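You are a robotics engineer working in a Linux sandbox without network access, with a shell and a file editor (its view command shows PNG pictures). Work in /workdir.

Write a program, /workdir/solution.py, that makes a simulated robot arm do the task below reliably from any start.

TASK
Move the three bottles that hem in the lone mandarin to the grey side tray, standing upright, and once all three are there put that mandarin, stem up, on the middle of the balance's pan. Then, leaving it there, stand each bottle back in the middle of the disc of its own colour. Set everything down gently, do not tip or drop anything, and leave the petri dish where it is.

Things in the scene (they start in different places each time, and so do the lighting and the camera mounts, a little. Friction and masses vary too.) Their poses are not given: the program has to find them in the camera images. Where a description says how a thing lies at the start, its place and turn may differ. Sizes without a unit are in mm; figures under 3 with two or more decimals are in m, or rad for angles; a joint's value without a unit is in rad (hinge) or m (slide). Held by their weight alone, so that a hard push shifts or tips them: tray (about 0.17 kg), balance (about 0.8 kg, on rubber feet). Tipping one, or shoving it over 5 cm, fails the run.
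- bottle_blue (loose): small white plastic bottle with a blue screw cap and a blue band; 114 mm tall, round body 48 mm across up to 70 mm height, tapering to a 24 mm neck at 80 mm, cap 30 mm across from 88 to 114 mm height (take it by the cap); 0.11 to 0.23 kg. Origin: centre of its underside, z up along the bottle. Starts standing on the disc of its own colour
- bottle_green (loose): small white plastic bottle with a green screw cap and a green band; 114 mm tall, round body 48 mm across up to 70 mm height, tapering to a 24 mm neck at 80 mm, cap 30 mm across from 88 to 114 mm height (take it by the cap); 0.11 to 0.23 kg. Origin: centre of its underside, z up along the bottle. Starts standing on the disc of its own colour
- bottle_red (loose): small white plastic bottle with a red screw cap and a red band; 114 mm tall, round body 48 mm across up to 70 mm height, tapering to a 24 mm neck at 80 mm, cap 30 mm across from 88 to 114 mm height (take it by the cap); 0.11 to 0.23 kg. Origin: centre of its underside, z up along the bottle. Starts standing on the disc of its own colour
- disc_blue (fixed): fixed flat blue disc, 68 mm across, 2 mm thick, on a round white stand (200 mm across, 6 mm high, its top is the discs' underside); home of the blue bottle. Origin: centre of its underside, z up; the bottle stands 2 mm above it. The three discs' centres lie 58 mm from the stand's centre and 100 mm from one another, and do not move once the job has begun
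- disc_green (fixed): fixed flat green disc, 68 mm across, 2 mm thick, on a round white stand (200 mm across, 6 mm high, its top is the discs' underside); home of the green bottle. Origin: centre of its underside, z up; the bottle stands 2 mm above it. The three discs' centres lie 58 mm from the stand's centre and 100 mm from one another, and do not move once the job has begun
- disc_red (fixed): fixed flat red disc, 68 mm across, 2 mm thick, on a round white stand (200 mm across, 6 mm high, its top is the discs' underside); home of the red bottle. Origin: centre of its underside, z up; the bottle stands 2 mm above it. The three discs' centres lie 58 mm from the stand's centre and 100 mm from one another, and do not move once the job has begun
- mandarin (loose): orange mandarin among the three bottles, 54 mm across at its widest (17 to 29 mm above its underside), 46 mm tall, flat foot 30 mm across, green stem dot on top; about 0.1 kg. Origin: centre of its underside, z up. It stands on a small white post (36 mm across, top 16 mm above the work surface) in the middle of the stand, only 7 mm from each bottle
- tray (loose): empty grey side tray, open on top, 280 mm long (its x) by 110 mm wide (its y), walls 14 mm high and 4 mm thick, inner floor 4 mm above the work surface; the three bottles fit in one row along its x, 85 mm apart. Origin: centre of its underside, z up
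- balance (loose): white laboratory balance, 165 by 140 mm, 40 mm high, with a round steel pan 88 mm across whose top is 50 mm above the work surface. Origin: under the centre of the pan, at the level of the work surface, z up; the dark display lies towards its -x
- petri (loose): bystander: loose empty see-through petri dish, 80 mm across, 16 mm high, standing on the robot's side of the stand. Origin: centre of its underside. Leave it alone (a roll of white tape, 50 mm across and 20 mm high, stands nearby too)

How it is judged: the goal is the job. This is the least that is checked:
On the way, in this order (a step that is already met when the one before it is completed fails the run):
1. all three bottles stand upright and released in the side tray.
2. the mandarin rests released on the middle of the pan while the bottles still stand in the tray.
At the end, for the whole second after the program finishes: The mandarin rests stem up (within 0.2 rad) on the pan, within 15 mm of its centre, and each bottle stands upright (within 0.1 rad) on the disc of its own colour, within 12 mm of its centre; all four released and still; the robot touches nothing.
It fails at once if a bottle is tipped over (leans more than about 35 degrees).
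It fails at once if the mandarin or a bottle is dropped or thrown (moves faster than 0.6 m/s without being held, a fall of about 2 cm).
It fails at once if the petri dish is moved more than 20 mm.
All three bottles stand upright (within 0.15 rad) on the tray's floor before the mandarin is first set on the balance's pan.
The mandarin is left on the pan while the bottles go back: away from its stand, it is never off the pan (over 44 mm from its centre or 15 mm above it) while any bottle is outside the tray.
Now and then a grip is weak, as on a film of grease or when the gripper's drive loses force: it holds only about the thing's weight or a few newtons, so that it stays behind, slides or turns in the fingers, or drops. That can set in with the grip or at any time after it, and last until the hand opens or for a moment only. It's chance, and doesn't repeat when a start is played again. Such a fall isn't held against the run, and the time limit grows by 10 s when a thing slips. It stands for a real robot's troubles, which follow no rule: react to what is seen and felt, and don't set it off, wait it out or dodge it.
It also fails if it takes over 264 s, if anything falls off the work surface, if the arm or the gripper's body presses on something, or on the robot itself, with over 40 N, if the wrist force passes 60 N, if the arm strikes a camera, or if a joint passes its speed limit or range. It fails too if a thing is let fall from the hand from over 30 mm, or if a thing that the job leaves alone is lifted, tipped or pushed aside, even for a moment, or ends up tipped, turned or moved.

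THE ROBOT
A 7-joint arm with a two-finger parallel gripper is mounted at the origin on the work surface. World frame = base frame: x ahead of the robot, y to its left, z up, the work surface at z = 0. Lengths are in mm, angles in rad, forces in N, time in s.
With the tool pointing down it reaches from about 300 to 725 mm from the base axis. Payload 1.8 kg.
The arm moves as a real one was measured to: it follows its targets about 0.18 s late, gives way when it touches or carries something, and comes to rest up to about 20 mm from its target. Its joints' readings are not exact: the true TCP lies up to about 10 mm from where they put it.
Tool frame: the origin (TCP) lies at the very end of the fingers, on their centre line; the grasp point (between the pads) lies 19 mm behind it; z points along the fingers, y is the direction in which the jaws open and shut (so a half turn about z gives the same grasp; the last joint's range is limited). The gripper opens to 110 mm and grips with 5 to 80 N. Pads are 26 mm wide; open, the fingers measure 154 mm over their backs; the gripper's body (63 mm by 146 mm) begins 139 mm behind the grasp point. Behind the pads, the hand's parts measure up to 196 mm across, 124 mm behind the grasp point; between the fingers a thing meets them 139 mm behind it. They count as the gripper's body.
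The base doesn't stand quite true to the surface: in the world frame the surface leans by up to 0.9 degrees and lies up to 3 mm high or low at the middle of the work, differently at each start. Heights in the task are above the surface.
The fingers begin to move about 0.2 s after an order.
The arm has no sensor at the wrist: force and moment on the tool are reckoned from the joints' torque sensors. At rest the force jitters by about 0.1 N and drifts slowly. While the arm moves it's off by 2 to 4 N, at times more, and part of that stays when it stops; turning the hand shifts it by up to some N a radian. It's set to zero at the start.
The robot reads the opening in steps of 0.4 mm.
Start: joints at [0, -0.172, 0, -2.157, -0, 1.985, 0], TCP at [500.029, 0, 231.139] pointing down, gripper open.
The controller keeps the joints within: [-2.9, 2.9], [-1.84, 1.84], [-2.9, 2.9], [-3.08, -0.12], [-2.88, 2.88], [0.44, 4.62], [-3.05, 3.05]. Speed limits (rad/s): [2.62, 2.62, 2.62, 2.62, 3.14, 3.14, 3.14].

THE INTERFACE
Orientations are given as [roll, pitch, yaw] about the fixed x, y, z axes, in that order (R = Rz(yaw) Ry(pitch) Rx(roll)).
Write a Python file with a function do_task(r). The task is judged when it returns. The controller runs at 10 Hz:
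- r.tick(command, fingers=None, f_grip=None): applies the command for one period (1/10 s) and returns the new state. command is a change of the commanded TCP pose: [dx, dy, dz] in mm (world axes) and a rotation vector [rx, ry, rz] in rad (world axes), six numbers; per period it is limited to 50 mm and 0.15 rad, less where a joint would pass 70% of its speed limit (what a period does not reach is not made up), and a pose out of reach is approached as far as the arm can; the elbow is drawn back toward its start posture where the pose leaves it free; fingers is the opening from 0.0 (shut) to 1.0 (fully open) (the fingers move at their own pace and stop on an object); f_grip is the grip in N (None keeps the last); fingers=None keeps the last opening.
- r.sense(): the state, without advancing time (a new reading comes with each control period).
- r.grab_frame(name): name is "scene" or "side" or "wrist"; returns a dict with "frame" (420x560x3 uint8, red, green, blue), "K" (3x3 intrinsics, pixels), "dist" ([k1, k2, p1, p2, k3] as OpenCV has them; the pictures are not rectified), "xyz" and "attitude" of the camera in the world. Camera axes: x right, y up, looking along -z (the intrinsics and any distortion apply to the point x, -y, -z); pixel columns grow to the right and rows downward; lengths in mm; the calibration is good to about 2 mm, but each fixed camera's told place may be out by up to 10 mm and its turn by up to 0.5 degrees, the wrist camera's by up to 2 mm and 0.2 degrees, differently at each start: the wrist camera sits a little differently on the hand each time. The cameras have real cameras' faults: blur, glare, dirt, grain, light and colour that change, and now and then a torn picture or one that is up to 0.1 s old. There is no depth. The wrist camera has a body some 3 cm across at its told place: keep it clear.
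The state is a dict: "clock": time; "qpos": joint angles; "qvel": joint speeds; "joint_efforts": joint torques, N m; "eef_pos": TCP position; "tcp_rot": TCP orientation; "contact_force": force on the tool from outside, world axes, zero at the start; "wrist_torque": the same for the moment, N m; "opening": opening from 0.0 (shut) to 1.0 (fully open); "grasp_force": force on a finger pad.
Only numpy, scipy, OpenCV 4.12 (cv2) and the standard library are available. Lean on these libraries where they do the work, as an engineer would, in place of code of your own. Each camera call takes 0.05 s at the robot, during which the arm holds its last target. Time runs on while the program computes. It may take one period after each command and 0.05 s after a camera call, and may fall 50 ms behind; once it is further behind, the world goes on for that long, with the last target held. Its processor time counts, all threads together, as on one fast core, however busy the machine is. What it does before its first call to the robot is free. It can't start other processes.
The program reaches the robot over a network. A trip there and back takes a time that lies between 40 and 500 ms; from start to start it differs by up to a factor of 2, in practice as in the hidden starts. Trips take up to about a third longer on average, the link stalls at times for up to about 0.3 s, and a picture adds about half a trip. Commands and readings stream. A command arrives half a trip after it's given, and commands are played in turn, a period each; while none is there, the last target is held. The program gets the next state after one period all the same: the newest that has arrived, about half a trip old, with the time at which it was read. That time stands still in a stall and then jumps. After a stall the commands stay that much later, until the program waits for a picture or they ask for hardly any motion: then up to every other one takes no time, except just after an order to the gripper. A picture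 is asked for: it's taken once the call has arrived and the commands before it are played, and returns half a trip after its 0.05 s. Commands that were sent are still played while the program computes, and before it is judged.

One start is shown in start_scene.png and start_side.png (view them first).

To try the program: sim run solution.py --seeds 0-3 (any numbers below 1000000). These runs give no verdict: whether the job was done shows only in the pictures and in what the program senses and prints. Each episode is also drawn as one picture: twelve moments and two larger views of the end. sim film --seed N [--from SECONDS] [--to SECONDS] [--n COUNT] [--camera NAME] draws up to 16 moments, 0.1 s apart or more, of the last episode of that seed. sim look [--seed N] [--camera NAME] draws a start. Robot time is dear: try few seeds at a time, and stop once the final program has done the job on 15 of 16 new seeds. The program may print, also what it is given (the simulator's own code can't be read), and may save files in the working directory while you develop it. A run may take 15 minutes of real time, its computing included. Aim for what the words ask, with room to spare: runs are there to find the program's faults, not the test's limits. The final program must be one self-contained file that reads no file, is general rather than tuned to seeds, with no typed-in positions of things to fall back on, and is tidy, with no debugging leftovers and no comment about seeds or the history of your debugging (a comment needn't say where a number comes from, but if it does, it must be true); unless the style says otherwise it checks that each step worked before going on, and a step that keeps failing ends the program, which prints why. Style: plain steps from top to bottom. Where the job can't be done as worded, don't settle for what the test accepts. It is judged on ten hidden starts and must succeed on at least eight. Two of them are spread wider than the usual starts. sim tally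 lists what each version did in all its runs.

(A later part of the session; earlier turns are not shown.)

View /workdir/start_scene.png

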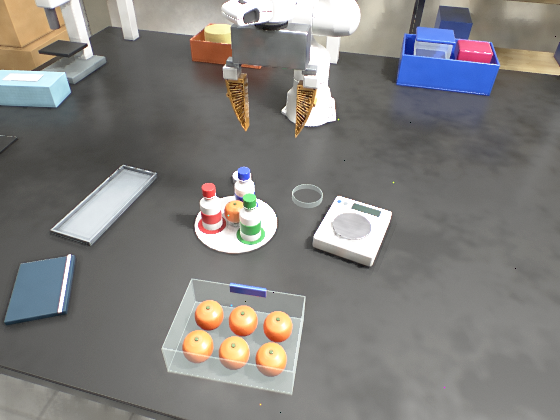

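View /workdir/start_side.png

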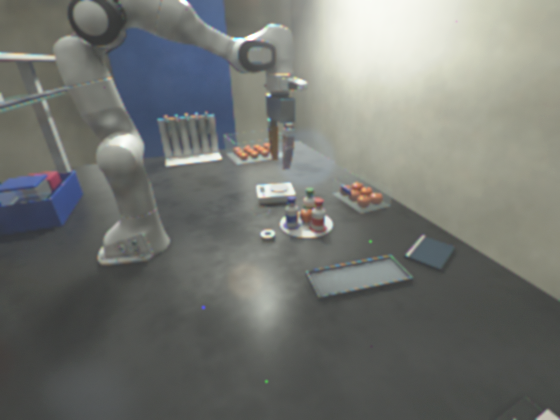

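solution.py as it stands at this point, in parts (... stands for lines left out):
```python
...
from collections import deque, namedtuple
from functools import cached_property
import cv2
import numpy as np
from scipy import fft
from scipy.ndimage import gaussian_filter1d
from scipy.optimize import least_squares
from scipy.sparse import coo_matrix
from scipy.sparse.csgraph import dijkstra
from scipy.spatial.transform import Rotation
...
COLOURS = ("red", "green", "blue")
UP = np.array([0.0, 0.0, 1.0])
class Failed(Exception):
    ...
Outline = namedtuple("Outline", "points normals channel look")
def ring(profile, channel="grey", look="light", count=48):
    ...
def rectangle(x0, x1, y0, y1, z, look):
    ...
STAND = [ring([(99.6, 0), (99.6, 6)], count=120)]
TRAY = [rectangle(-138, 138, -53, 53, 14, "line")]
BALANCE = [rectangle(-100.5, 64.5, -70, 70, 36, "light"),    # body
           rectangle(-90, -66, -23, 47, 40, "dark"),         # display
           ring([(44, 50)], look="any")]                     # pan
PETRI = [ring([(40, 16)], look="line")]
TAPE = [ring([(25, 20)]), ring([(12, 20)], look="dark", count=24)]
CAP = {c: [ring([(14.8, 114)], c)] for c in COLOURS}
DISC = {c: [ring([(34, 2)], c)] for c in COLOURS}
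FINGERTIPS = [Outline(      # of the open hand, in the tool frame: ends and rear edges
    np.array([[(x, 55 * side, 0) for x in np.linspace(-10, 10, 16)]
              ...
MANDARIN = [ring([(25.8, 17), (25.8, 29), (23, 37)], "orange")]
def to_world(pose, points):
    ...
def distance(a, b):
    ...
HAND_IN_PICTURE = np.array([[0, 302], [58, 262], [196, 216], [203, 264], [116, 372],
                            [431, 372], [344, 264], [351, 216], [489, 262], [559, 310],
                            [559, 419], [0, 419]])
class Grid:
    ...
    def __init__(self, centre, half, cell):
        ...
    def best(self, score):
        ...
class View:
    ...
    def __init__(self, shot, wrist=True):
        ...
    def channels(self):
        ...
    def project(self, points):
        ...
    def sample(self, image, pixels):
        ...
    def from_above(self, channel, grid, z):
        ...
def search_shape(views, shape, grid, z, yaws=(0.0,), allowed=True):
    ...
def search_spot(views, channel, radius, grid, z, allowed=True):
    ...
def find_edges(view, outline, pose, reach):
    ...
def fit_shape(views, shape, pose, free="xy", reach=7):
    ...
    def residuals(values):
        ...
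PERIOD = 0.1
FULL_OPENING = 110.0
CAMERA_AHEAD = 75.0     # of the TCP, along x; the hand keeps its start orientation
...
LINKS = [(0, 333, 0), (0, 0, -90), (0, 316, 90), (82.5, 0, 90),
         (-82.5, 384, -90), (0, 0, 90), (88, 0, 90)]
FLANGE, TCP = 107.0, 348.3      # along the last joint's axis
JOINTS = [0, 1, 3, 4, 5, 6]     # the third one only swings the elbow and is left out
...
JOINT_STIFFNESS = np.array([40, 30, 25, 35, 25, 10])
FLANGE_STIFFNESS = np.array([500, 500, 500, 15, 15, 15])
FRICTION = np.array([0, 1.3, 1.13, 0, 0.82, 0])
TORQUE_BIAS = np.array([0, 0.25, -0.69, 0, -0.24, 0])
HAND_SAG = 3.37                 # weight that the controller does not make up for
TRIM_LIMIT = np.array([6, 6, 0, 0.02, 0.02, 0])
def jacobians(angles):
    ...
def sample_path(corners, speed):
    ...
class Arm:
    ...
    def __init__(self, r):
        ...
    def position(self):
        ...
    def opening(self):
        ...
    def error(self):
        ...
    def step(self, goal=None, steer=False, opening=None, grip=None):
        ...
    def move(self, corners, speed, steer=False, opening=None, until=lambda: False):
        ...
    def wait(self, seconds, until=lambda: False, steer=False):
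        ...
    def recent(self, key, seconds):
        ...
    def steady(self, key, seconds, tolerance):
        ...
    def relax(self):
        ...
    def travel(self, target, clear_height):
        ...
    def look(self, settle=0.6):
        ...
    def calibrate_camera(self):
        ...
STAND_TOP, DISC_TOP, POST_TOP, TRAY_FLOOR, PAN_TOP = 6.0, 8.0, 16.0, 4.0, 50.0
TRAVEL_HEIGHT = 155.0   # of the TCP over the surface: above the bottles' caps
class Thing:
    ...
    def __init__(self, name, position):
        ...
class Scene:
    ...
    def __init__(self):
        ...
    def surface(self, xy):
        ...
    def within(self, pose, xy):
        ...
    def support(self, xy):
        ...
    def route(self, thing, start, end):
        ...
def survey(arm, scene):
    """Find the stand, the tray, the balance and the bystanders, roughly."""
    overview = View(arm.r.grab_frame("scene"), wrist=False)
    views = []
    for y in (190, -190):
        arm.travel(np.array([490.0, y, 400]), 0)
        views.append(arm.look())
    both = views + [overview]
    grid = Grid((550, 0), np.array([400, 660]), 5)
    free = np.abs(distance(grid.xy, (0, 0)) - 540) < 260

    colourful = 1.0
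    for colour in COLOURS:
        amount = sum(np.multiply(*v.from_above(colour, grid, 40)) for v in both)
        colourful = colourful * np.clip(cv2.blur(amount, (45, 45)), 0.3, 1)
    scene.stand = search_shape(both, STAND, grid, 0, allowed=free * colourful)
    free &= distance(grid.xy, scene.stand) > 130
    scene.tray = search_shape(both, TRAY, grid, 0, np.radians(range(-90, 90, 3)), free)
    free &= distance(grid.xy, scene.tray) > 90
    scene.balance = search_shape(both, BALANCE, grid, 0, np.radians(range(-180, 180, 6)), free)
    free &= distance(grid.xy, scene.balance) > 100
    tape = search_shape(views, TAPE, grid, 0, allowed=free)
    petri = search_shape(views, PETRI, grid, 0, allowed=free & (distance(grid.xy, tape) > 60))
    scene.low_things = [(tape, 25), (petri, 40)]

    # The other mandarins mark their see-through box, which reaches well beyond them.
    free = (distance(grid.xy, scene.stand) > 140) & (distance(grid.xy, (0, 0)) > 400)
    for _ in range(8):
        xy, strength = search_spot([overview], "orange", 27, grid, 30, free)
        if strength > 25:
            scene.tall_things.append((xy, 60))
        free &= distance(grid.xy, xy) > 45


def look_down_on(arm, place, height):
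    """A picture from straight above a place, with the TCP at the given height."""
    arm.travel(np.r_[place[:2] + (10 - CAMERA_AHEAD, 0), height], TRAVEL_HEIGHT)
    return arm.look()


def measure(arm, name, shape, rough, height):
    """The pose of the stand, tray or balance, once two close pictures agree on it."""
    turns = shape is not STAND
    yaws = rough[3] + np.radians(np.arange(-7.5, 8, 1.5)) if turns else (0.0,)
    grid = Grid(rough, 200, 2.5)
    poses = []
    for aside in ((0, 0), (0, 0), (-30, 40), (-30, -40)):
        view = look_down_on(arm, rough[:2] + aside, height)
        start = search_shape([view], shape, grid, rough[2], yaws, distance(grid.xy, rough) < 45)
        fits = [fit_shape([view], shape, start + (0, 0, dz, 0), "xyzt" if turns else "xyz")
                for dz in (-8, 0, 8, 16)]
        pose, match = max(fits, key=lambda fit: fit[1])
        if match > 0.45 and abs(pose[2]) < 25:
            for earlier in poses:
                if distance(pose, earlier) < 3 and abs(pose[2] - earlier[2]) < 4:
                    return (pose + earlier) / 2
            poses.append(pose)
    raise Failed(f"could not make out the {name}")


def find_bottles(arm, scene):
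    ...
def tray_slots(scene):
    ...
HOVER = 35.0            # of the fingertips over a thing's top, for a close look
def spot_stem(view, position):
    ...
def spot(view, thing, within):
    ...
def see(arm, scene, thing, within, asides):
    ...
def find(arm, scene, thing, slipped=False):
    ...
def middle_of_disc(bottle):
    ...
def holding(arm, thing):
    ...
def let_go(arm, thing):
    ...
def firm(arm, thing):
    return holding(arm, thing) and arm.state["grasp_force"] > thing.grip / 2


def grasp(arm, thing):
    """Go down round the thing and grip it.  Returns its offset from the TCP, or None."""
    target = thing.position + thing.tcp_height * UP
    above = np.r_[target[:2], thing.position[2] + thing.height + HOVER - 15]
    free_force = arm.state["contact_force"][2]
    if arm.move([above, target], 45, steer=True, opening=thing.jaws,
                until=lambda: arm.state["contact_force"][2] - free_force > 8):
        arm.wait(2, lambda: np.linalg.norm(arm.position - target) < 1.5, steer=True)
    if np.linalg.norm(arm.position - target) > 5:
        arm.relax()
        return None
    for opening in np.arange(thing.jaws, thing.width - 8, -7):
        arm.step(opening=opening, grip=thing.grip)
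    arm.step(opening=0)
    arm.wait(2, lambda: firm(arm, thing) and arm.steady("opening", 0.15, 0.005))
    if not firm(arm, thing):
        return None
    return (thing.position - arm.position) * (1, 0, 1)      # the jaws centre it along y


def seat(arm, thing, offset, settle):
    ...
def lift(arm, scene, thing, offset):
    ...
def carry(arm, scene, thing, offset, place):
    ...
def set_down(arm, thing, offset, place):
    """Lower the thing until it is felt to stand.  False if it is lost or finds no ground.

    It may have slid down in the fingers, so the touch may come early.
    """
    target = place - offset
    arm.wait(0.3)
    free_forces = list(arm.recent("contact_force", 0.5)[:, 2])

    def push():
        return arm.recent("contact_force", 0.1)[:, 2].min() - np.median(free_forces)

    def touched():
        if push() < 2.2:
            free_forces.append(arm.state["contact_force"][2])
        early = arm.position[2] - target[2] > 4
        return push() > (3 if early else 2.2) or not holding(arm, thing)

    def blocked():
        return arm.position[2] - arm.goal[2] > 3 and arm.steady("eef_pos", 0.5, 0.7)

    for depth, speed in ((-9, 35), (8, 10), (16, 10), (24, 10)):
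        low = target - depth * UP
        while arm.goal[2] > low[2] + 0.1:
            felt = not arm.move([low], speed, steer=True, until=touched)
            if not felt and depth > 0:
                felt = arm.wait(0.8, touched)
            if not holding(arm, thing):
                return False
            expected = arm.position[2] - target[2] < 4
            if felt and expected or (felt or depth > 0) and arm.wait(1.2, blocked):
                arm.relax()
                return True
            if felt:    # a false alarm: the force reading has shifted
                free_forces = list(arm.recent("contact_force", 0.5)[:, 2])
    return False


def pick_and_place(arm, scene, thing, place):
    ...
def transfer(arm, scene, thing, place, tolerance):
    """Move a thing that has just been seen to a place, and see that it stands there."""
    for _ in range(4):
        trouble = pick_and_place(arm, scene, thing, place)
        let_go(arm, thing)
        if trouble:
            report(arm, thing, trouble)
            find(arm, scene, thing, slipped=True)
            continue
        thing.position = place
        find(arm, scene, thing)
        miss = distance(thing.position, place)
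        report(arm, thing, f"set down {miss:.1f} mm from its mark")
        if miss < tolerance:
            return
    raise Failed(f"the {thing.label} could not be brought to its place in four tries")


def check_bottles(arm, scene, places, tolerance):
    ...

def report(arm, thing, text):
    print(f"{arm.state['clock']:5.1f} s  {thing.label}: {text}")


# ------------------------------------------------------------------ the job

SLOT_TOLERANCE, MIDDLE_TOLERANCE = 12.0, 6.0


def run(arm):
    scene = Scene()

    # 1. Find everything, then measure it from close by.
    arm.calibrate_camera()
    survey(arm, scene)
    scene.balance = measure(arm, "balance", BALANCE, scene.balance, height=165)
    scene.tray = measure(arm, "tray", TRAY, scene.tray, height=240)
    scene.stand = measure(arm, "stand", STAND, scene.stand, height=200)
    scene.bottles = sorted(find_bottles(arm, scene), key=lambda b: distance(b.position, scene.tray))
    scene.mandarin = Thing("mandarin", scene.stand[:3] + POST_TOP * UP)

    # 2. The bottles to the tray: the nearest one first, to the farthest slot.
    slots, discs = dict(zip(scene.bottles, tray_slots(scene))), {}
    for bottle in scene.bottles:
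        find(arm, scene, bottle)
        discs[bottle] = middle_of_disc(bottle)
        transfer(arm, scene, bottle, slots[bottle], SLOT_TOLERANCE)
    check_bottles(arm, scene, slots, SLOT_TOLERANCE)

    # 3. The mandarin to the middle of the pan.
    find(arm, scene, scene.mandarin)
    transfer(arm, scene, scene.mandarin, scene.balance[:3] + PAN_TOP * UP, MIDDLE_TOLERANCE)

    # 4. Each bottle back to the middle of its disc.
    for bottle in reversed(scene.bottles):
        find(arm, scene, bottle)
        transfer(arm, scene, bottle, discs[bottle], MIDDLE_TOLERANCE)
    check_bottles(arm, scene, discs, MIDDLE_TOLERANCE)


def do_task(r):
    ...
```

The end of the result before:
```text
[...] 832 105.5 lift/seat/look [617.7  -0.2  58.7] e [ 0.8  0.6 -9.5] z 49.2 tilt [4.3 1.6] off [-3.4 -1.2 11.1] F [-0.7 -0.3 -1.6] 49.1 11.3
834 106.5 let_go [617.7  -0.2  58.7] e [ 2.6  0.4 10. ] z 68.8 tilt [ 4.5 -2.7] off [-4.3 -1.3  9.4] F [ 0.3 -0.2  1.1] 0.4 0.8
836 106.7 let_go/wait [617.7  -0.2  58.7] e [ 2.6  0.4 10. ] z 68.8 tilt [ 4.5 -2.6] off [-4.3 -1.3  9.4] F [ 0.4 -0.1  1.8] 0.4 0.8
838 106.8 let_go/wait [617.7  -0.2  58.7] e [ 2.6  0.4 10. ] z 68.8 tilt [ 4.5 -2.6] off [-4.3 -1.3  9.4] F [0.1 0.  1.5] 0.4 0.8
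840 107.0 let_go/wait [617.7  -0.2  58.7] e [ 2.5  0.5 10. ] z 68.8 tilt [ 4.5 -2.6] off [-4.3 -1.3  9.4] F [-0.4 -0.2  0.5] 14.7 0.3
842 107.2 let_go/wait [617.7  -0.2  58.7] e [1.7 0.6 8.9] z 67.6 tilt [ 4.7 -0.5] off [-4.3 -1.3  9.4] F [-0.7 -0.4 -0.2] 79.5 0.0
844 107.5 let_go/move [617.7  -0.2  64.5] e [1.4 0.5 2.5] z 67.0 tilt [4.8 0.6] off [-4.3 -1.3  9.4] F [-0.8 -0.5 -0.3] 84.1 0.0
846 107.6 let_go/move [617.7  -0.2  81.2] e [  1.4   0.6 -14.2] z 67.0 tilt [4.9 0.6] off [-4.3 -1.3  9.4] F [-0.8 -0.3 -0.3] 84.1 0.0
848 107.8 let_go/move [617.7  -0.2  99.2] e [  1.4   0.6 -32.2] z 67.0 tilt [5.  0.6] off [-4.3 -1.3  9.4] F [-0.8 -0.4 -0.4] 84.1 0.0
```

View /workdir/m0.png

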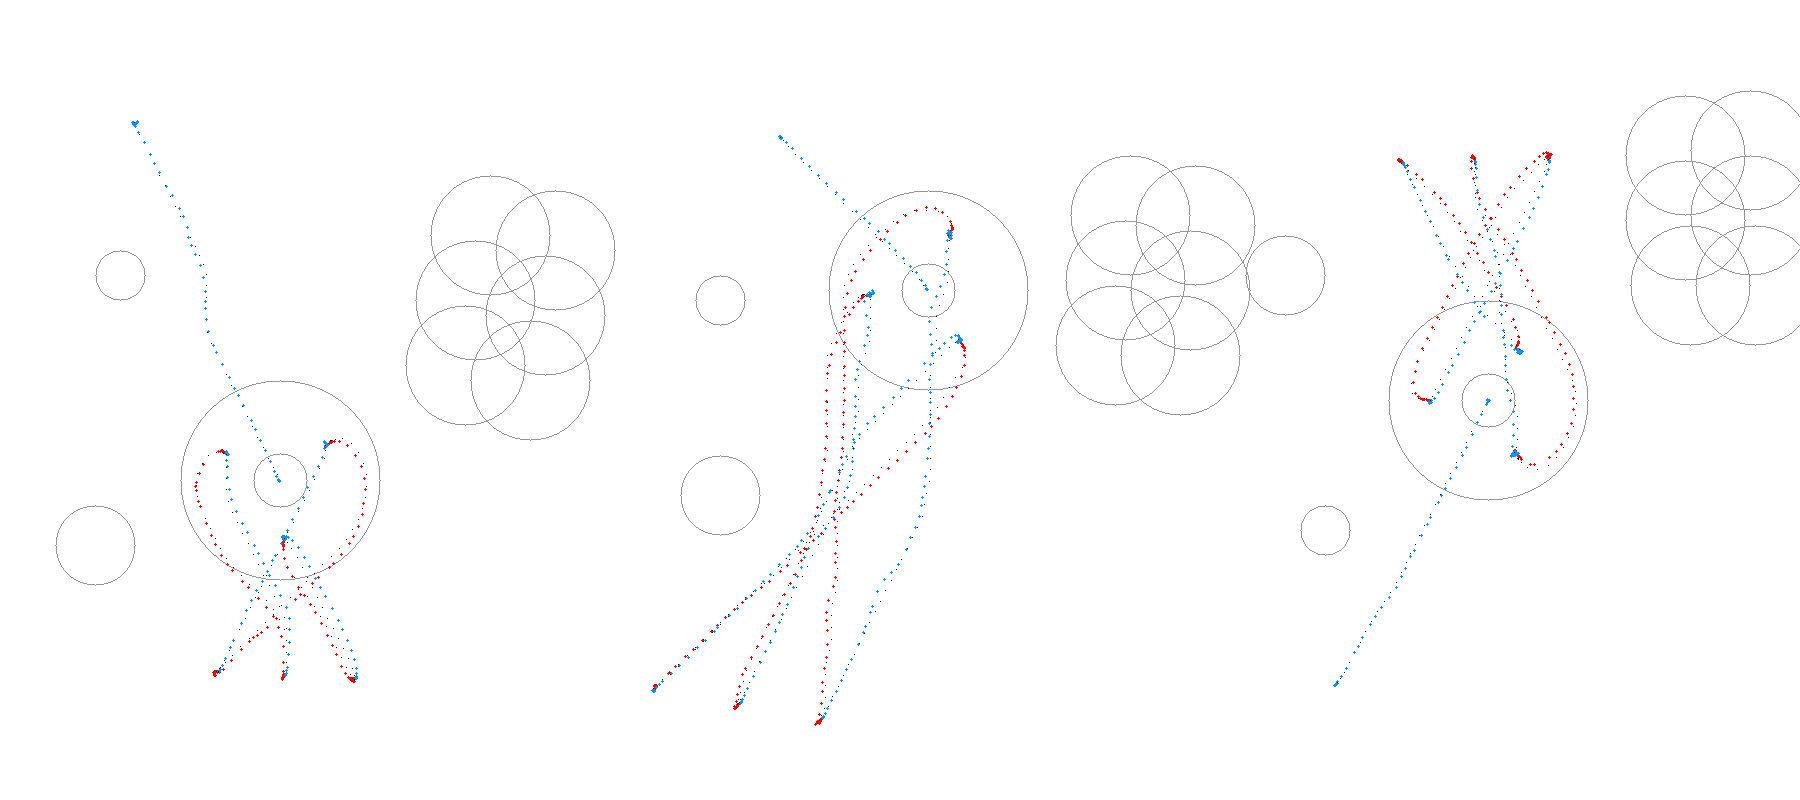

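```bash
cd /workdir; cp solution.py v5.py; python3 - <<'E'
s=open('solution.py').read()
def rep(a,b):
    global s
    assert s.count(a)==1,a
    s=s.replace(a,b)
rep('> thing.grip / 2','> 0.8 * thing.grip')
rep('arm.wait(2, lambda: firm(arm, thing) and arm.steady("opening", 0.15, 0.005))','arm.wait(2, lambda: arm.opening < thing.width and arm.steady("opening", 0.15, 0.005))')
rep("    arm.wait(0.3)\n    free_forces","    arm.wait(1.2, lambda: distance(arm.position, target) < 8)\n    free_forces")
rep("def measure(arm, name, shape, rough, height):","def measure(arm, name, shape, rough, height, ahead=0):")
rep("rough[:2] + aside, height)","rough[:2] + aside + (ahead, 0), height)")
rep("height=165)","height=165, ahead=50)")
rep("    free &= distance(grid.xy, scene.balance) > 100\n","    free &= distance(grid.xy, scene.balance) > 100\n    free &= grid.xy[..., 0] < scene.stand[0]\n")
rep('''    for _ in range(4):
        trouble = pick_and_place(arm, scene, thing, place)''','''    aim = place
    for _ in range(4):
        trouble = pick_and_place(arm, scene, thing, aim)''')
rep('''        if miss < tolerance:
            return
''','''        if miss < tolerance:
            return
        aim = place + np.clip((place - thing.position) / 2, -4, 4) * (1, 1, 0)
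''')
rep("= 12.0, 6.0","= 12.0, 7.0")
open('solution.py','w').write(s)
E
cat solution.py; awk 'length>100' solution.py
```

```text
"""Bottles to the tray, mandarin to the balance, bottles back to their discs.

Lengths are in mm, angles in rad, forces in N.  A pose is [x, y, z, yaw] of a
thing's origin, in the frame that the arm's joint readings give.  Each thing is
measured with the wrist camera from just above it, so the readings' error is
nearly the same when it is seen and when it is handled.
"""
from collections import deque, namedtuple
from functools import cached_property

import cv2
import numpy as np
from scipy import fft
from scipy.ndimage import gaussian_filter1d
from scipy.optimize import least_squares
from scipy.sparse import coo_matrix
from scipy.sparse.csgraph import dijkstra
from scipy.spatial.transform import Rotation

cv2.setNumThreads(1)

COLOURS = ("red", "green", "blue")
UP = np.array([0.0, 0.0, 1.0])


class Failed(Exception):
    """A step that did not work, however often it was tried."""


# ------------------------------------------------------------------ shapes

# Edge points of a thing in its own frame (one set for each of several heights;
# the camera sees whichever lies outermost), their outward normals, the picture
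# channel they show in, and how: "light" or "dark" inside, "any", or a "line".
Outline = namedtuple("Outline", "points normals channel look")


def ring(profile, channel="grey", look="light", count=48):
    """Outline of a round thing, from its (radius, height) pairs."""
    angle = np.linspace(0, 2 * np.pi, count, endpoint=False)
    normals = np.c_[np.cos(angle), np.sin(angle), np.zeros(count)]
    points = np.array([radius * normals + z * UP for radius, z in profile])
    return Outline(points, normals, channel, look)


def rectangle(x0, x1, y0, y1, z, look):
    corners = np.array([[x0, y0, z], [x1, y0, z], [x1, y1, z], [x0, y1, z]], float)
    points, normals = [], []
    for a, b in zip(corners, np.roll(corners, -1, axis=0)):
        length = np.linalg.norm(b - a)
        for t in np.arange(6, length - 5, 4) / length:
            points.append(a + t * (b - a))
            normals.append(np.cross(b - a, UP) / length)
    return Outline(np.array([points]), np.array(normals), "grey", look)


STAND = [ring([(99.6, 0), (99.6, 6)], count=120)]
TRAY = [rectangle(-138, 138, -53, 53, 14, "line")]
BALANCE = [rectangle(-100.5, 64.5, -70, 70, 36, "light"),    # body
           rectangle(-90, -66, -23, 47, 40, "dark"),         # display
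           ring([(44, 50)], look="any")]                     # pan
PETRI = [ring([(40, 16)], look="line")]
TAPE = [ring([(25, 20)]), ring([(12, 20)], look="dark", count=24)]
CAP = {c: [ring([(14.8, 114)], c)] for c in COLOURS}
DISC = {c: [ring([(34, 2)], c)] for c in COLOURS}
FINGERTIPS = [Outline(      # of the open hand, in the tool frame: ends and rear edges
    np.array([[(x, 55 * side, 0) for x in np.linspace(-10, 10, 16)]
              + [(-13, 55 * side, z) for z in np.linspace(-45, -6, 16)]], float),
    np.array([(0, -side, 0)] * 16 + [(-0.6, -0.8 * side, 0)] * 16), "orange", "light")
    for side in (-1, 1)]
MANDARIN = [ring([(25.8, 17), (25.8, 29), (23, 37)], "orange")]


def to_world(pose, points):
    return points @ Rotation.from_rotvec(pose[3] * UP).as_matrix().T + pose[:3]


def distance(a, b):
    """Distance in the horizontal plane."""
    return np.linalg.norm(np.asarray(a)[..., :2] - np.asarray(b)[..., :2], axis=-1)


# ------------------------------------------------------------------ vision

# The part of the wrist picture that the open hand covers (pixels).
HAND_IN_PICTURE = np.array([[0, 302], [58, 262], [196, 216], [203, 264], [116, 372],
                            [431, 372], [344, 264], [351, 216], [489, 262], [559, 310],
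                            [559, 419], [0, 419]])


class Grid:
    """Square cells on a horizontal plane: columns run along x, rows along y."""

    def __init__(self, centre, half, cell):
        self.cell = cell
        self.corner = np.asarray(centre[:2], float) - half
        self.size = tuple(int(n) for n in np.ones(2) * half * 2 / cell + 1)
        self.xy = self.corner + cell * np.dstack(np.meshgrid(*map(np.arange, self.size)))

    def best(self, score):
        index = np.unravel_index(np.argmax(score), score.shape)
        return self.xy[index], float(score[index])


class View:
    """One picture, undistorted and white-balanced, with its camera."""

    def __init__(self, shot, wrist=True):
        self.K, self.xyz = np.asarray(shot["K"]), np.asarray(shot["xyz"])
        self.axes = Rotation.from_euler("xyz", shot["attitude"]).as_matrix() * [1, -1, -1]
        frame = cv2.undistort(shot["frame"], self.K, np.asarray(shot["dist"]))
        self.clear = np.zeros(frame.shape[:2], np.float32)
        self.clear[5:-5, 5:-5] = 1
        if wrist:
            cv2.fillPoly(self.clear, [HAND_IN_PICTURE], 0)
        self.rgb = cv2.GaussianBlur(frame.astype(np.float32), (0, 0), 0.7)

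    @cached_property
    def channels(self):
        """Brightness, and how strongly each pixel shows each colour."""
        tint = np.median(self.rgb[::4, ::4][self.clear[::4, ::4] > 0], axis=0) + 1
        r, g, b = cv2.split(self.rgb * (tint.mean() / tint).astype(np.float32))
        colours = {"red": r - g - 1.5 * np.maximum(g - b, 0),
                   "green": 1.5 * (g - np.maximum(r, b)),
                   "blue": b - np.maximum(r, g),
                   "orange": np.minimum(r - b, 3 * (g - b))}
        return {"grey": self.rgb.mean(axis=2),
                "stem": cv2.morphologyEx(r, cv2.MORPH_BLACKHAT, np.ones((21, 21))),
                **{name: np.maximum(c, 0) for name, c in colours.items()}}

    def project(self, points):
        p = (points - self.xyz) @ self.axes @ self.K.T
        return p[..., :2] / p[..., 2:]

    def sample(self, image, pixels):
        return cv2.remap(image, pixels.astype(np.float32), None, cv2.INTER_LINEAR)

    def from_above(self, channel, grid, z):
        """The channel as it lies on the plane at height z, and where that is seen."""
        pixels = self.project(np.dstack([grid.xy, np.full(grid.xy.shape[:2], z)]))
        return self.sample(self.channels[channel], pixels), self.sample(self.clear, pixels)


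def search_shape(views, shape, grid, z, yaws=(0.0,), allowed=True):
    """The pose on the grid at which the shape's edges best match the pictures'.

    An edge's direction is held as a complex number of twice its angle, so that
    light-on-dark and dark-on-light count alike.
    """
    points = np.vstack([o.points[-1] for o in shape])
    normals = np.vstack([o.normals for o in shape])
    margin = int(distance(points, (0, 0)).max() / grid.cell) + 2
    size = [fft.next_fast_len(n + margin) for n in grid.xy.shape[:2]]
    spectra = []
    for view in views:
        grey, clear = view.from_above("grey", grid, z + points[0, 2])
        slope = (cv2.Sobel(grey, -1, 1, 0) + 1j * cv2.Sobel(grey, -1, 0, 1)) / 8
        edges = cv2.erode(clear, np.ones((3, 3))) * slope ** 2 / (np.abs(slope) ** 2 + 36)
        spectra.append(fft.fft2(edges, size))
    slack = np.ones((5, 5))     # the pictures disagree by a few cells
    best = (-np.inf, None)
    for yaw in yaws:
        cells = np.rint(to_world([0, 0, 0, yaw], points) / grid.cell).astype(int)
        template = np.zeros(size, np.complex64)
        np.add.at(template, (cells[:, 1], cells[:, 0]),
                  ((normals[:, 0] + 1j * normals[:, 1]) * np.exp(1j * yaw)) ** 2)
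        template = fft.fft2(template).conj()
        total = 0
        for spectrum in spectra:
            match = fft.ifft2(spectrum * template).real[:grid.size[1], :grid.size[0]].copy()
            total = total + cv2.dilate(match, slack) + 0.3 * match
        xy, score = grid.best(total * allowed)
        if score > best[0]:
            best = (score, np.r_[xy, z, yaw])
    return best[1]


def search_spot(views, channel, radius, grid, z, allowed=True):
    """Centre and strength of the best round spot of a colour at height z."""
    half = int(1.45 * radius / grid.cell) + 1
    r = grid.cell * np.hypot(*np.mgrid[-half:half + 1, -half:half + 1])
    inside, around = r < 0.95 * radius, (r > 1.1 * radius) & (r < 1.45 * radius)
    kernel = inside / inside.sum() - around / around.sum()
    total, seen = 0, 0
    for view in views:
        colour, clear = view.from_above(channel, grid, z)
        total = total + cv2.filter2D(np.minimum(colour, 70) * clear, -1, kernel)
        seen = seen + clear
    return grid.best(total / np.maximum(seen, 1) * allowed)


def find_edges(view, outline, pose, reach):
    """Pair the outline's points with the picture's edges within reach pixels."""
    layers = view.project(to_world(pose, outline.points))
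    across = view.project(to_world(pose, outline.points[-1] + outline.normals)) - layers[-1]
    across /= np.linalg.norm(across, axis=1, keepdims=True)
    outermost = np.argmax((layers * across).sum(axis=2), axis=0), np.arange(len(across))
    steps = np.arange(-reach - 3, reach + 3.1, 0.5)
    pixels = layers[outermost][:, None] + steps[:, None] * across[:, None]
    p = view.sample(view.channels[outline.channel], pixels)
    if outline.look == "line":
        response = np.minimum(p[:, 6:-6] - p[:, :-12], p[:, 6:-6] - p[:, 12:])
    else:
        fall = p[:, 4:-8] - p[:, 8:-4]
        response = {"light": fall, "dark": -fall, "any": np.abs(fall)}[outline.look]
    offsets = steps[6:-6]
    peak = np.argmax(response * (1 - 0.4 * (offsets / reach) ** 2), axis=1)
    strength = response[np.arange(len(peak)), peak]
    weight = (np.maximum(response - 0.6 * strength[:, None], 0) + 1e-6) \
        * (np.abs(offsets - offsets[peak, None]) <= 2)
    shift = (weight * offsets).sum(axis=1) / weight.sum(axis=1)
    ok = (strength > 8) & (view.sample(view.clear, pixels).min(axis=1) > 0.5)
    found = layers[outermost] + shift[:, None] * across
    return outline.points[outermost][ok], found[ok], across[ok]


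def fit_shape(views, shape, pose, free="xy", reach=7):
    """Refine a pose on the pictures' edges.  Returns it and the share that match."""
    pose = np.array(pose, float)
    index = ["xyzt".index(letter) for letter in free]

    def residuals(values):
        pose[index] = values
        return np.concatenate([((view.project(to_world(pose, points)) - found) * across).sum(1)
                               for view, points, found, across in pairs])

    for pixels in (reach, 4, 2.5):
        pairs = [(v, *find_edges(v, o, pose, pixels)) for v in views for o in shape]
        if sum(len(pair[1]) for pair in pairs) < 10:
            return pose, 0.0
        errors = residuals(least_squares(residuals, pose[index], loss="cauchy", x_scale="jac",
                                         f_scale=pixels / 4, max_nfev=15).x)
    return pose, (np.abs(errors) < 1.5).sum() / len(views) / sum(len(o.normals) for o in shape)


# ------------------------------------------------------------------ arm

PERIOD = 0.1
FULL_OPENING = 110.0
CAMERA_AHEAD = 75.0     # of the TCP, along x; the hand keeps its start orientation

# The arm's links: length, offset and twist (modified Denavit-Hartenberg).
LINKS = [(0, 333, 0), (0, 0, -90), (0, 316, 90), (82.5, 0, 90),
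         (-82.5, 384, -90), (0, 0, 90), (88, 0, 90)]
FLANGE, TCP = 107.0, 348.3      # along the last joint's axis
JOINTS = [0, 1, 3, 4, 5, 6]     # the third one only swings the elbow and is left out

# The arm behaves as springs that pull its joints against dry friction; the values
# (SI units) were fitted to its recorded motion.  Friction is made up for in the
# three joints that move in the arm's own plane.  Sideways, feedback does the work.
JOINT_STIFFNESS = np.array([40, 30, 25, 35, 25, 10])
FLANGE_STIFFNESS = np.array([500, 500, 500, 15, 15, 15])
FRICTION = np.array([0, 1.3, 1.13, 0, 0.82, 0])
TORQUE_BIAS = np.array([0, 0.25, -0.69, 0, -0.24, 0])
HAND_SAG = 3.37                 # weight that the controller does not make up for
TRIM_LIMIT = np.array([6, 6, 0, 0.02, 0.02, 0])


def jacobians(angles):
    """Jacobians of the TCP (in mm) and of the flange (in m)."""
    frame, origins, axes = np.eye(4), [], []
    for (length, offset, twist), angle in zip(LINKS, angles):
        c, s = np.cos(angle), np.sin(angle)
        ct, st = np.cos(np.radians(twist)), np.sin(np.radians(twist))
        frame = frame @ [[c, -s, 0, length], [s * ct, c * ct, -st, -offset * st],
                         [s * st, c * st, ct, offset * ct], [0, 0, 0, 1]]
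        origins.append(frame[:3, 3])
        axes.append(frame[:3, 2])
    return [np.hstack([scale * np.cross(axes, origins[-1] + reach * axes[-1] - origins),
                       axes])[JOINTS].T for reach, scale in ((TCP, 1), (FLANGE, 1e-3))]


def sample_path(corners, speed):
    """One point for each period along a polyline, with a soft start and stop."""
    corners = np.asarray(corners, float)
    along = np.r_[0, np.cumsum(np.linalg.norm(np.diff(corners, axis=0), axis=1))]
    pace = np.convolve(np.ones(int(along[-1] / speed / PERIOD) + 1),
                       np.hanning(4 + int(speed / 40))[1:-1])
    stops = np.cumsum(pace) / pace.sum() * along[-1]
    return np.column_stack([np.interp(stops, along, axis) for axis in corners.T])


class Arm:
    """Moves the TCP, always pointing down, and makes up for the joints' friction."""

    def __init__(self, r):
        self.r = r
        self.state = r.sense()
        self.goal = self.position.copy()
        self.sent = np.r_[self.goal, 0, 0, 0]
        self.drag = np.zeros(6)     # which way each joint is being pulled, -1 to 1
        self.load = 0.0             # weight in the hand
        self.trims = deque([np.zeros(6)] * 8, maxlen=8)     # feedback, over the loop's delay
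        self.goals = deque([self.goal] * 12, maxlen=12)
        self.states = deque([self.state], maxlen=40)
        self.mount_error = np.zeros(3)

    @property
    def position(self):
        return np.asarray(self.state["eef_pos"], float)

    @property
    def opening(self):
        return self.state["opening"] * FULL_OPENING

    def error(self):
        """How far the TCP is beside its recent path, and how far it is tilted."""
        goals = np.array(self.goals)
        nearest = goals[np.argmin(np.linalg.norm(goals - self.position, axis=1))]
        tilt = Rotation.from_euler("xyz", self.state["tcp_rot"]) * Rotation.from_euler("x", np.pi)
        return np.r_[self.position - nearest, tilt.as_rotvec()] * [1, 1, 0, 1, 1, 0]

    def step(self, goal=None, steer=False, opening=None, grip=None):
        """One period.  With steer, the measured error is worked off as well."""
        goal = self.goal if goal is None else goal
        tcp, flange = jacobians(self.state["qpos"])
        wanted = np.r_[goal - self.goal, 0, 0, 0]
        trim = self.trims[-1] * np.exp(-distance(goal, self.goal) / 50)
        if steer:
            error = self.error()
            wanted -= 0.3 * error
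            still_to_act = trim - self.trims[0]
            trim = np.clip(trim - 0.15 * (error + still_to_act), -TRIM_LIMIT, TRIM_LIMIT)
        self.drag = np.clip(self.drag + np.linalg.solve(tcp, wanted) / 0.001, -1, 1)
< truncated lines 325-517 >
...", 27, grid, 30, free)
        if strength > 25:
            scene.tall_things.append((xy, 60))
        free &= distance(grid.xy, xy) > 45


def look_down_on(arm, place, height):
    """A picture from straight above a place, with the TCP at the given height."""
    arm.travel(np.r_[place[:2] + (10 - CAMERA_AHEAD, 0), height], TRAVEL_HEIGHT)
    return arm.look()


def measure(arm, name, shape, rough, height, ahead=0):
    """The pose of the stand, tray or balance, once two close pictures agree on it."""
    turns = shape is not STAND
    yaws = rough[3] + np.radians(np.arange(-7.5, 8, 1.5)) if turns else (0.0,)
    grid = Grid(rough, 200, 2.5)
    poses = []
    for aside in ((0, 0), (0, 0), (-30, 40), (-30, -40)):
        view = look_down_on(arm, rough[:2] + aside + (ahead, 0), height)
        start = search_shape([view], shape, grid, rough[2], yaws, distance(grid.xy, rough) < 45)
        fits = [fit_shape([view], shape, start + (0, 0, dz, 0), "xyzt" if turns else "xyz")
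                for dz in (-8, 0, 8, 16)]
        pose, match = max(fits, key=lambda fit: fit[1])
        if match > 0.45 and abs(pose[2]) < 25:
            for earlier in poses:
                if distance(pose, earlier) < 3 and abs(pose[2] - earlier[2]) < 4:
                    return (pose + earlier) / 2
            poses.append(pose)
    raise Failed(f"could not make out the {name}")


def find_bottles(arm, scene):
    """The caps stand evenly round the stand's centre, so the two clearest give the third."""
    grid = Grid(scene.stand, 110, 1.5)
    height = scene.stand[2] + DISC_TOP
    circle = np.abs(distance(grid.xy, scene.stand) - 58) < 8
    for aside in ((0, 0), (-30, 40), (-30, -40)):
        view = look_down_on(arm, scene.stand[:2] + aside, 200)
        spots = {c: search_spot([view], c, 15, grid, height + 114, circle) for c in COLOURS}
        best, second, weakest = sorted(COLOURS, key=lambda c: -spots[c][1])
        places = {best: spots[best][0], second: spots[second][0]}
        places[weakest] = 3 * scene.stand[:2] - places[best] - places[second]
        if spots[second][1] > 10 and abs(distance(places[best], places[second]) - 100) < 10:
            return [Thing(colour, np.r_[xy, height]) for colour, xy in places.items()]
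    raise Failed("could not make out the bottles on the stand")


def tray_slots(scene):
    """Three places in a row, farthest from the stand first; closed up if reach is short."""
    centre = scene.tray[:3] + TRAY_FLOOR * UP
    along = to_world(scene.tray, np.array([1.0, 0, 0])) - scene.tray[:3]
    along *= np.copysign(1, along @ centre)
    squeeze = np.clip(distance(centre + 85 * along, (0, 0)) - 720, 0, 45)
    slots = [centre + x * along for x in np.linspace(-85 - squeeze / 4, 85 - squeeze, 3)]
    return sorted(slots, key=lambda slot: -distance(slot, scene.stand))


# ------------------------------------------------------------------ handling

HOVER = 35.0            # of the fingertips over a thing's top, for a close look


def spot_stem(view, position):
    """Where the stem of a mandarin standing at position is, and whether it shows clearly."""
    grid = Grid(position, 35, 0.5)
    xy, strength = search_spot([view], "stem", 4, grid, position[2] + 46,
                               distance(grid.xy, position) < 20)
    return xy, strength > 15


def spot(view, thing, within):
    """Where the picture shows the thing upright, near its last known place, or None."""
    grid = Grid(thing.position, within + 45, 1)
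    xy, strength = search_spot([view], thing.channel, thing.width / 2, grid,
                               thing.position[2] + thing.spot_height,
                               distance(grid.xy, thing.position) < within)
    pose, match = fit_shape([view], thing.shape, np.r_[xy, thing.position[2], 0], reach=5)
    if strength < 10 or match < 0.55:
        return None
    if thing.is_bottle:
        return pose[:2]
    stem, clear = spot_stem(view, pose[:3])     # it marks the centre better than the rim does
    return stem if clear and distance(stem, pose) < 7 else None


def see(arm, scene, thing, within, asides):
    """Look at the thing from just above, until it is seen where it is expected.

    If it does not show, as under glare or dirt, the next of the side steps is tried.
    """
    for aside in asides:
        for _ in range(3):
            arm.travel(thing.position + aside + (thing.height + HOVER) * UP,
                       scene.surface(thing.position) + TRAVEL_HEIGHT - 10)
            thing.view = arm.look()
            xy = spot(thing.view, thing, within)
            if xy is None:
                break
            expected, thing.position = thing.position, np.r_[xy, scene.support(xy)]
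            if np.linalg.norm(thing.position - expected) < 6:
                return True
    return False


def find(arm, scene, thing, slipped=False):
    """See the thing where it was left, or else search round there from higher up."""
    asides = [(0, 0, 0), (-25, 0, 15), (-10, 25, 15)]
    if see(arm, scene, thing, *((50, asides[:1]) if slipped else (20, asides))):
        return
    last = thing.position
    for height in (260, 400):
        view = look_down_on(arm, last, height)
        grid = Grid(last, height, 2)
        allowed = np.abs(distance(grid.xy, (0, 0)) - 520) < 250
        for centre, radius in scene.tall_things:
            allowed &= distance(grid.xy, centre) > radius - 15
        xy, strength = search_spot([view], thing.channel, thing.width / 2, grid,
                                   scene.surface(last) + thing.spot_height, allowed)
        thing.position = np.r_[xy, scene.support(xy)]
        if strength > 10 and see(arm, scene, thing, 30, asides):
            return
    raise Failed(f"the {thing.label} is not to be seen standing upright anywhere near")


def middle_of_disc(bottle):
    """The middle of the disc under a bottle that has just been seen at its start.

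    It starts there, so its own place serves, unless the disc's rim is seen more
    than a few mm off: that much the lean of the surface and the camera explain.
    """
    pose, match = fit_shape([bottle.view], DISC[bottle.name],
                            np.r_[bottle.position - 2 * UP, 0], reach=6)
    off = distance(pose, bottle.position)
    if match < 0.45 or off < 4:
        return bottle.position
    return bottle.position + (1 - 4 / off) * (pose[:3] - bottle.position) * (1, 1, 0)


def holding(arm, thing):
    return thing.width - 9 < arm.opening < thing.width + 4


def let_go(arm, thing):
    """Open the jaws and lift the hand clear."""
    arm.load = 0.0
    arm.step(opening=thing.jaws)
    if not arm.wait(3, lambda: arm.opening > thing.width + 6):
        raise Failed("the gripper does not open")
    arm.move([arm.goal + (thing.height + HOVER - thing.tcp_height) * UP], 100)


def firm(arm, thing):
    return holding(arm, thing) and arm.state["grasp_force"] > 0.8 * thing.grip


def grasp(arm, thing):
    """Go down round the thing and grip it.  Returns its offset from the TCP, or None."""
    target = thing.position + thing.tcp_height * UP
    above = np.r_[target[:2], thing.position[2] + thing.height + HOVER - 15]
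    free_force = arm.state["contact_force"][2]
    if arm.move([above, target], 45, steer=True, opening=thing.jaws,
                until=lambda: arm.state["contact_force"][2] - free_force > 8):
        arm.wait(2, lambda: np.linalg.norm(arm.position - target) < 1.5, steer=True)
    if np.linalg.norm(arm.position - target) > 5:
        arm.relax()
        return None
    for opening in np.arange(thing.jaws, thing.width - 8, -7):
        arm.step(opening=opening, grip=thing.grip)
    arm.step(opening=0)
    arm.wait(2, lambda: arm.opening < thing.width and arm.steady("opening", 0.15, 0.005))
    if not firm(arm, thing):
        return None
    return (thing.position - arm.position) * (1, 0, 1)      # the jaws centre it along y


def seat(arm, thing, offset, settle):
    """The pixel at which the wrist camera sees the held thing's cap or stem."""
    view = arm.look(settle)
    position = arm.position + offset
    top = position[2] + thing.height
    if thing.is_bottle:
        grid = Grid(position, 40, 0.5)
        xy, _ = search_spot([view], thing.channel, 14, grid, top, distance(grid.xy, position) < 15)
    else:
        xy, _ = spot_stem(view, position)
    return view.project(np.r_[xy, top])


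def lift(arm, scene, thing, offset):
    """Lift the thing straight up, and see that it sits in the fingers as it did."""
    before = seat(arm, thing, offset, settle=0)
    start = arm.goal + offset
    top = np.r_[start[:2], max(scene.surface(start) + thing.carry_height, start[2] + 22)]
    away = (start - scene.mandarin.position) * (1, 1, 0)
    beside_mandarin = thing.is_bottle and np.linalg.norm(away) < 70
    away *= 7 / np.linalg.norm(away) if beside_mandarin else 0
    arm.load = thing.weight
    arm.move(np.array([start + 5 * UP, start + 18 * UP + away, top + away]) - offset, 35,
             until=lambda: not holding(arm, thing))
    after = seat(arm, thing, offset, settle=0.4)
    return firm(arm, thing) and np.linalg.norm(after - before) < 4


def carry(arm, scene, thing, offset, place):
    """Bring the lifted thing over a place, low down in case it slips.  False if it does."""
    start = arm.goal + offset
    way = scene.route(thing, start, place)
    heights = np.array([scene.surface(xy) for xy in way]) + thing.carry_height
    for end in (start, place + 22 * UP):
        heights = np.maximum(heights, end[2] - 0.6 * np.maximum(distance(way, end) - 125, 0))
    return arm.move(np.c_[way, heights] - offset, 120, until=lambda: not holding(arm, thing))


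def set_down(arm, thing, offset, place):
    """Lower the thing until it is felt to stand.  False if it is lost or finds no ground.

    It may have slid down in the fingers, so the touch may come early.
    """
    target = place - offset
    arm.wait(1.2, lambda: distance(arm.position, target) < 8)
    free_forces = list(arm.recent("contact_force", 0.5)[:, 2])

    def push():
        return arm.recent("contact_force", 0.1)[:, 2].min() - np.median(free_forces)

    def touched():
        if push() < 2.2:
            free_forces.append(arm.state["contact_force"][2])
        early = arm.position[2] - target[2] > 4
        return push() > (3 if early else 2.2) or not holding(arm, thing)

    def blocked():
        return arm.position[2] - arm.goal[2] > 3 and arm.steady("eef_pos", 0.5, 0.7)

    for depth, speed in ((-9, 35), (8, 10), (16, 10), (24, 10)):
        low = target - depth * UP
        while arm.goal[2] > low[2] + 0.1:
            felt = not arm.move([low], speed, steer=True, until=touched)
            if not felt and depth > 0:
                felt = arm.wait(0.8, touched)
            if not holding(arm, thing):
                return False
            expected = arm.position[2] - target[2] < 4
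            if felt and expected or (felt or depth > 0) and arm.wait(1.2, blocked):
                arm.relax()
                return True
            if felt:    # a false alarm: the force reading has shifted
                free_forces = list(arm.recent("contact_force", 0.5)[:, 2])
    return False


def pick_and_place(arm, scene, thing, place):
    """One try.  Returns what went wrong, or None; the hand is still to be opened."""
    offset = grasp(arm, thing)
    if offset is None:
        return "no firm grip"
    if not lift(arm, scene, thing, offset):
        if holding(arm, thing):
            set_down(arm, thing, offset, np.r_[(arm.goal + offset)[:2], thing.position[2]])
        return "it slipped while being lifted"
    if not (carry(arm, scene, thing, offset, place) and set_down(arm, thing, offset, place)):
        thing.position = np.r_[arm.position[:2], scene.support(arm.position)]
        return "it slipped on the way"
    return None


def transfer(arm, scene, thing, place, tolerance):
    """Move a thing that has just been seen to a place, and see that it stands there."""
    aim = place
    for _ in range(4):
        trouble = pick_and_place(arm, scene, thing, aim)
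        let_go(arm, thing)
        if trouble:
            report(arm, thing, trouble)
            find(arm, scene, thing, slipped=True)
            continue
        thing.position = place
        find(arm, scene, thing)
        miss = distance(thing.position, place)
        report(arm, thing, f"set down {miss:.1f} mm from its mark")
        if miss < tolerance:
            return
        aim = place + np.clip((place - thing.position) / 2, -4, 4) * (1, 1, 0)
    raise Failed(f"the {thing.label} could not be brought to its place in four tries")


def check_bottles(arm, scene, places, tolerance):
    """See that all the bottles still stand at their places; put right any that does not."""
    middle = np.mean(list(places.values()), axis=0)
    view = look_down_on(arm, middle - (15, 0, 0), middle[2] + 240)
    for bottle, place in places.items():
        xy = spot(view, bottle, within=15)
        if xy is None or distance(xy, bottle.position) > 10:
            find(arm, scene, bottle)
            if distance(bottle.position, place) > tolerance:
                transfer(arm, scene, bottle, place, tolerance)


def report(arm, thing, text):
    print(f"{arm.state['clock']:5.1f} s  {thing.label}: {text}")


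# ------------------------------------------------------------------ the job

SLOT_TOLERANCE, MIDDLE_TOLERANCE = 12.0, 7.0


def run(arm):
    scene = Scene()

    # 1. Find everything, then measure it from close by.
    arm.calibrate_camera()
    survey(arm, scene)
    scene.balance = measure(arm, "balance", BALANCE, scene.balance, height=165, ahead=50)
    scene.tray = measure(arm, "tray", TRAY, scene.tray, height=240)
    scene.stand = measure(arm, "stand", STAND, scene.stand, height=200)
    scene.bottles = sorted(find_bottles(arm, scene), key=lambda b: distance(b.position, scene.tray))
    scene.mandarin = Thing("mandarin", scene.stand[:3] + POST_TOP * UP)

    # 2. The bottles to the tray: the nearest one first, to the farthest slot.
    slots, discs = dict(zip(scene.bottles, tray_slots(scene))), {}
    for bottle in scene.bottles:
        find(arm, scene, bottle)
        discs[bottle] = middle_of_disc(bottle)
        transfer(arm, scene, bottle, slots[bottle], SLOT_TOLERANCE)
    check_bottles(arm, scene, slots, SLOT_TOLERANCE)

    # 3. The mandarin to the middle of the pan.
    find(arm, scene, scene.mandarin)
    transfer(arm, scene, scene.mandarin, scene.balance[:3] + PAN_TOP * UP, MIDDLE_TOLERANCE)

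    # 4. Each bottle back to the middle of its disc.
    for bottle in reversed(scene.bottles):
        find(arm, scene, bottle)
        transfer(arm, scene, bottle, discs[bottle], MIDDLE_TOLERANCE)
    check_bottles(arm, scene, discs, MIDDLE_TOLERANCE)


def do_task(r):
    try:
        run(Arm(r))
        print("The job is done.")
    except Failed as reason:
        print(f"Stopped: {reason}.")
```

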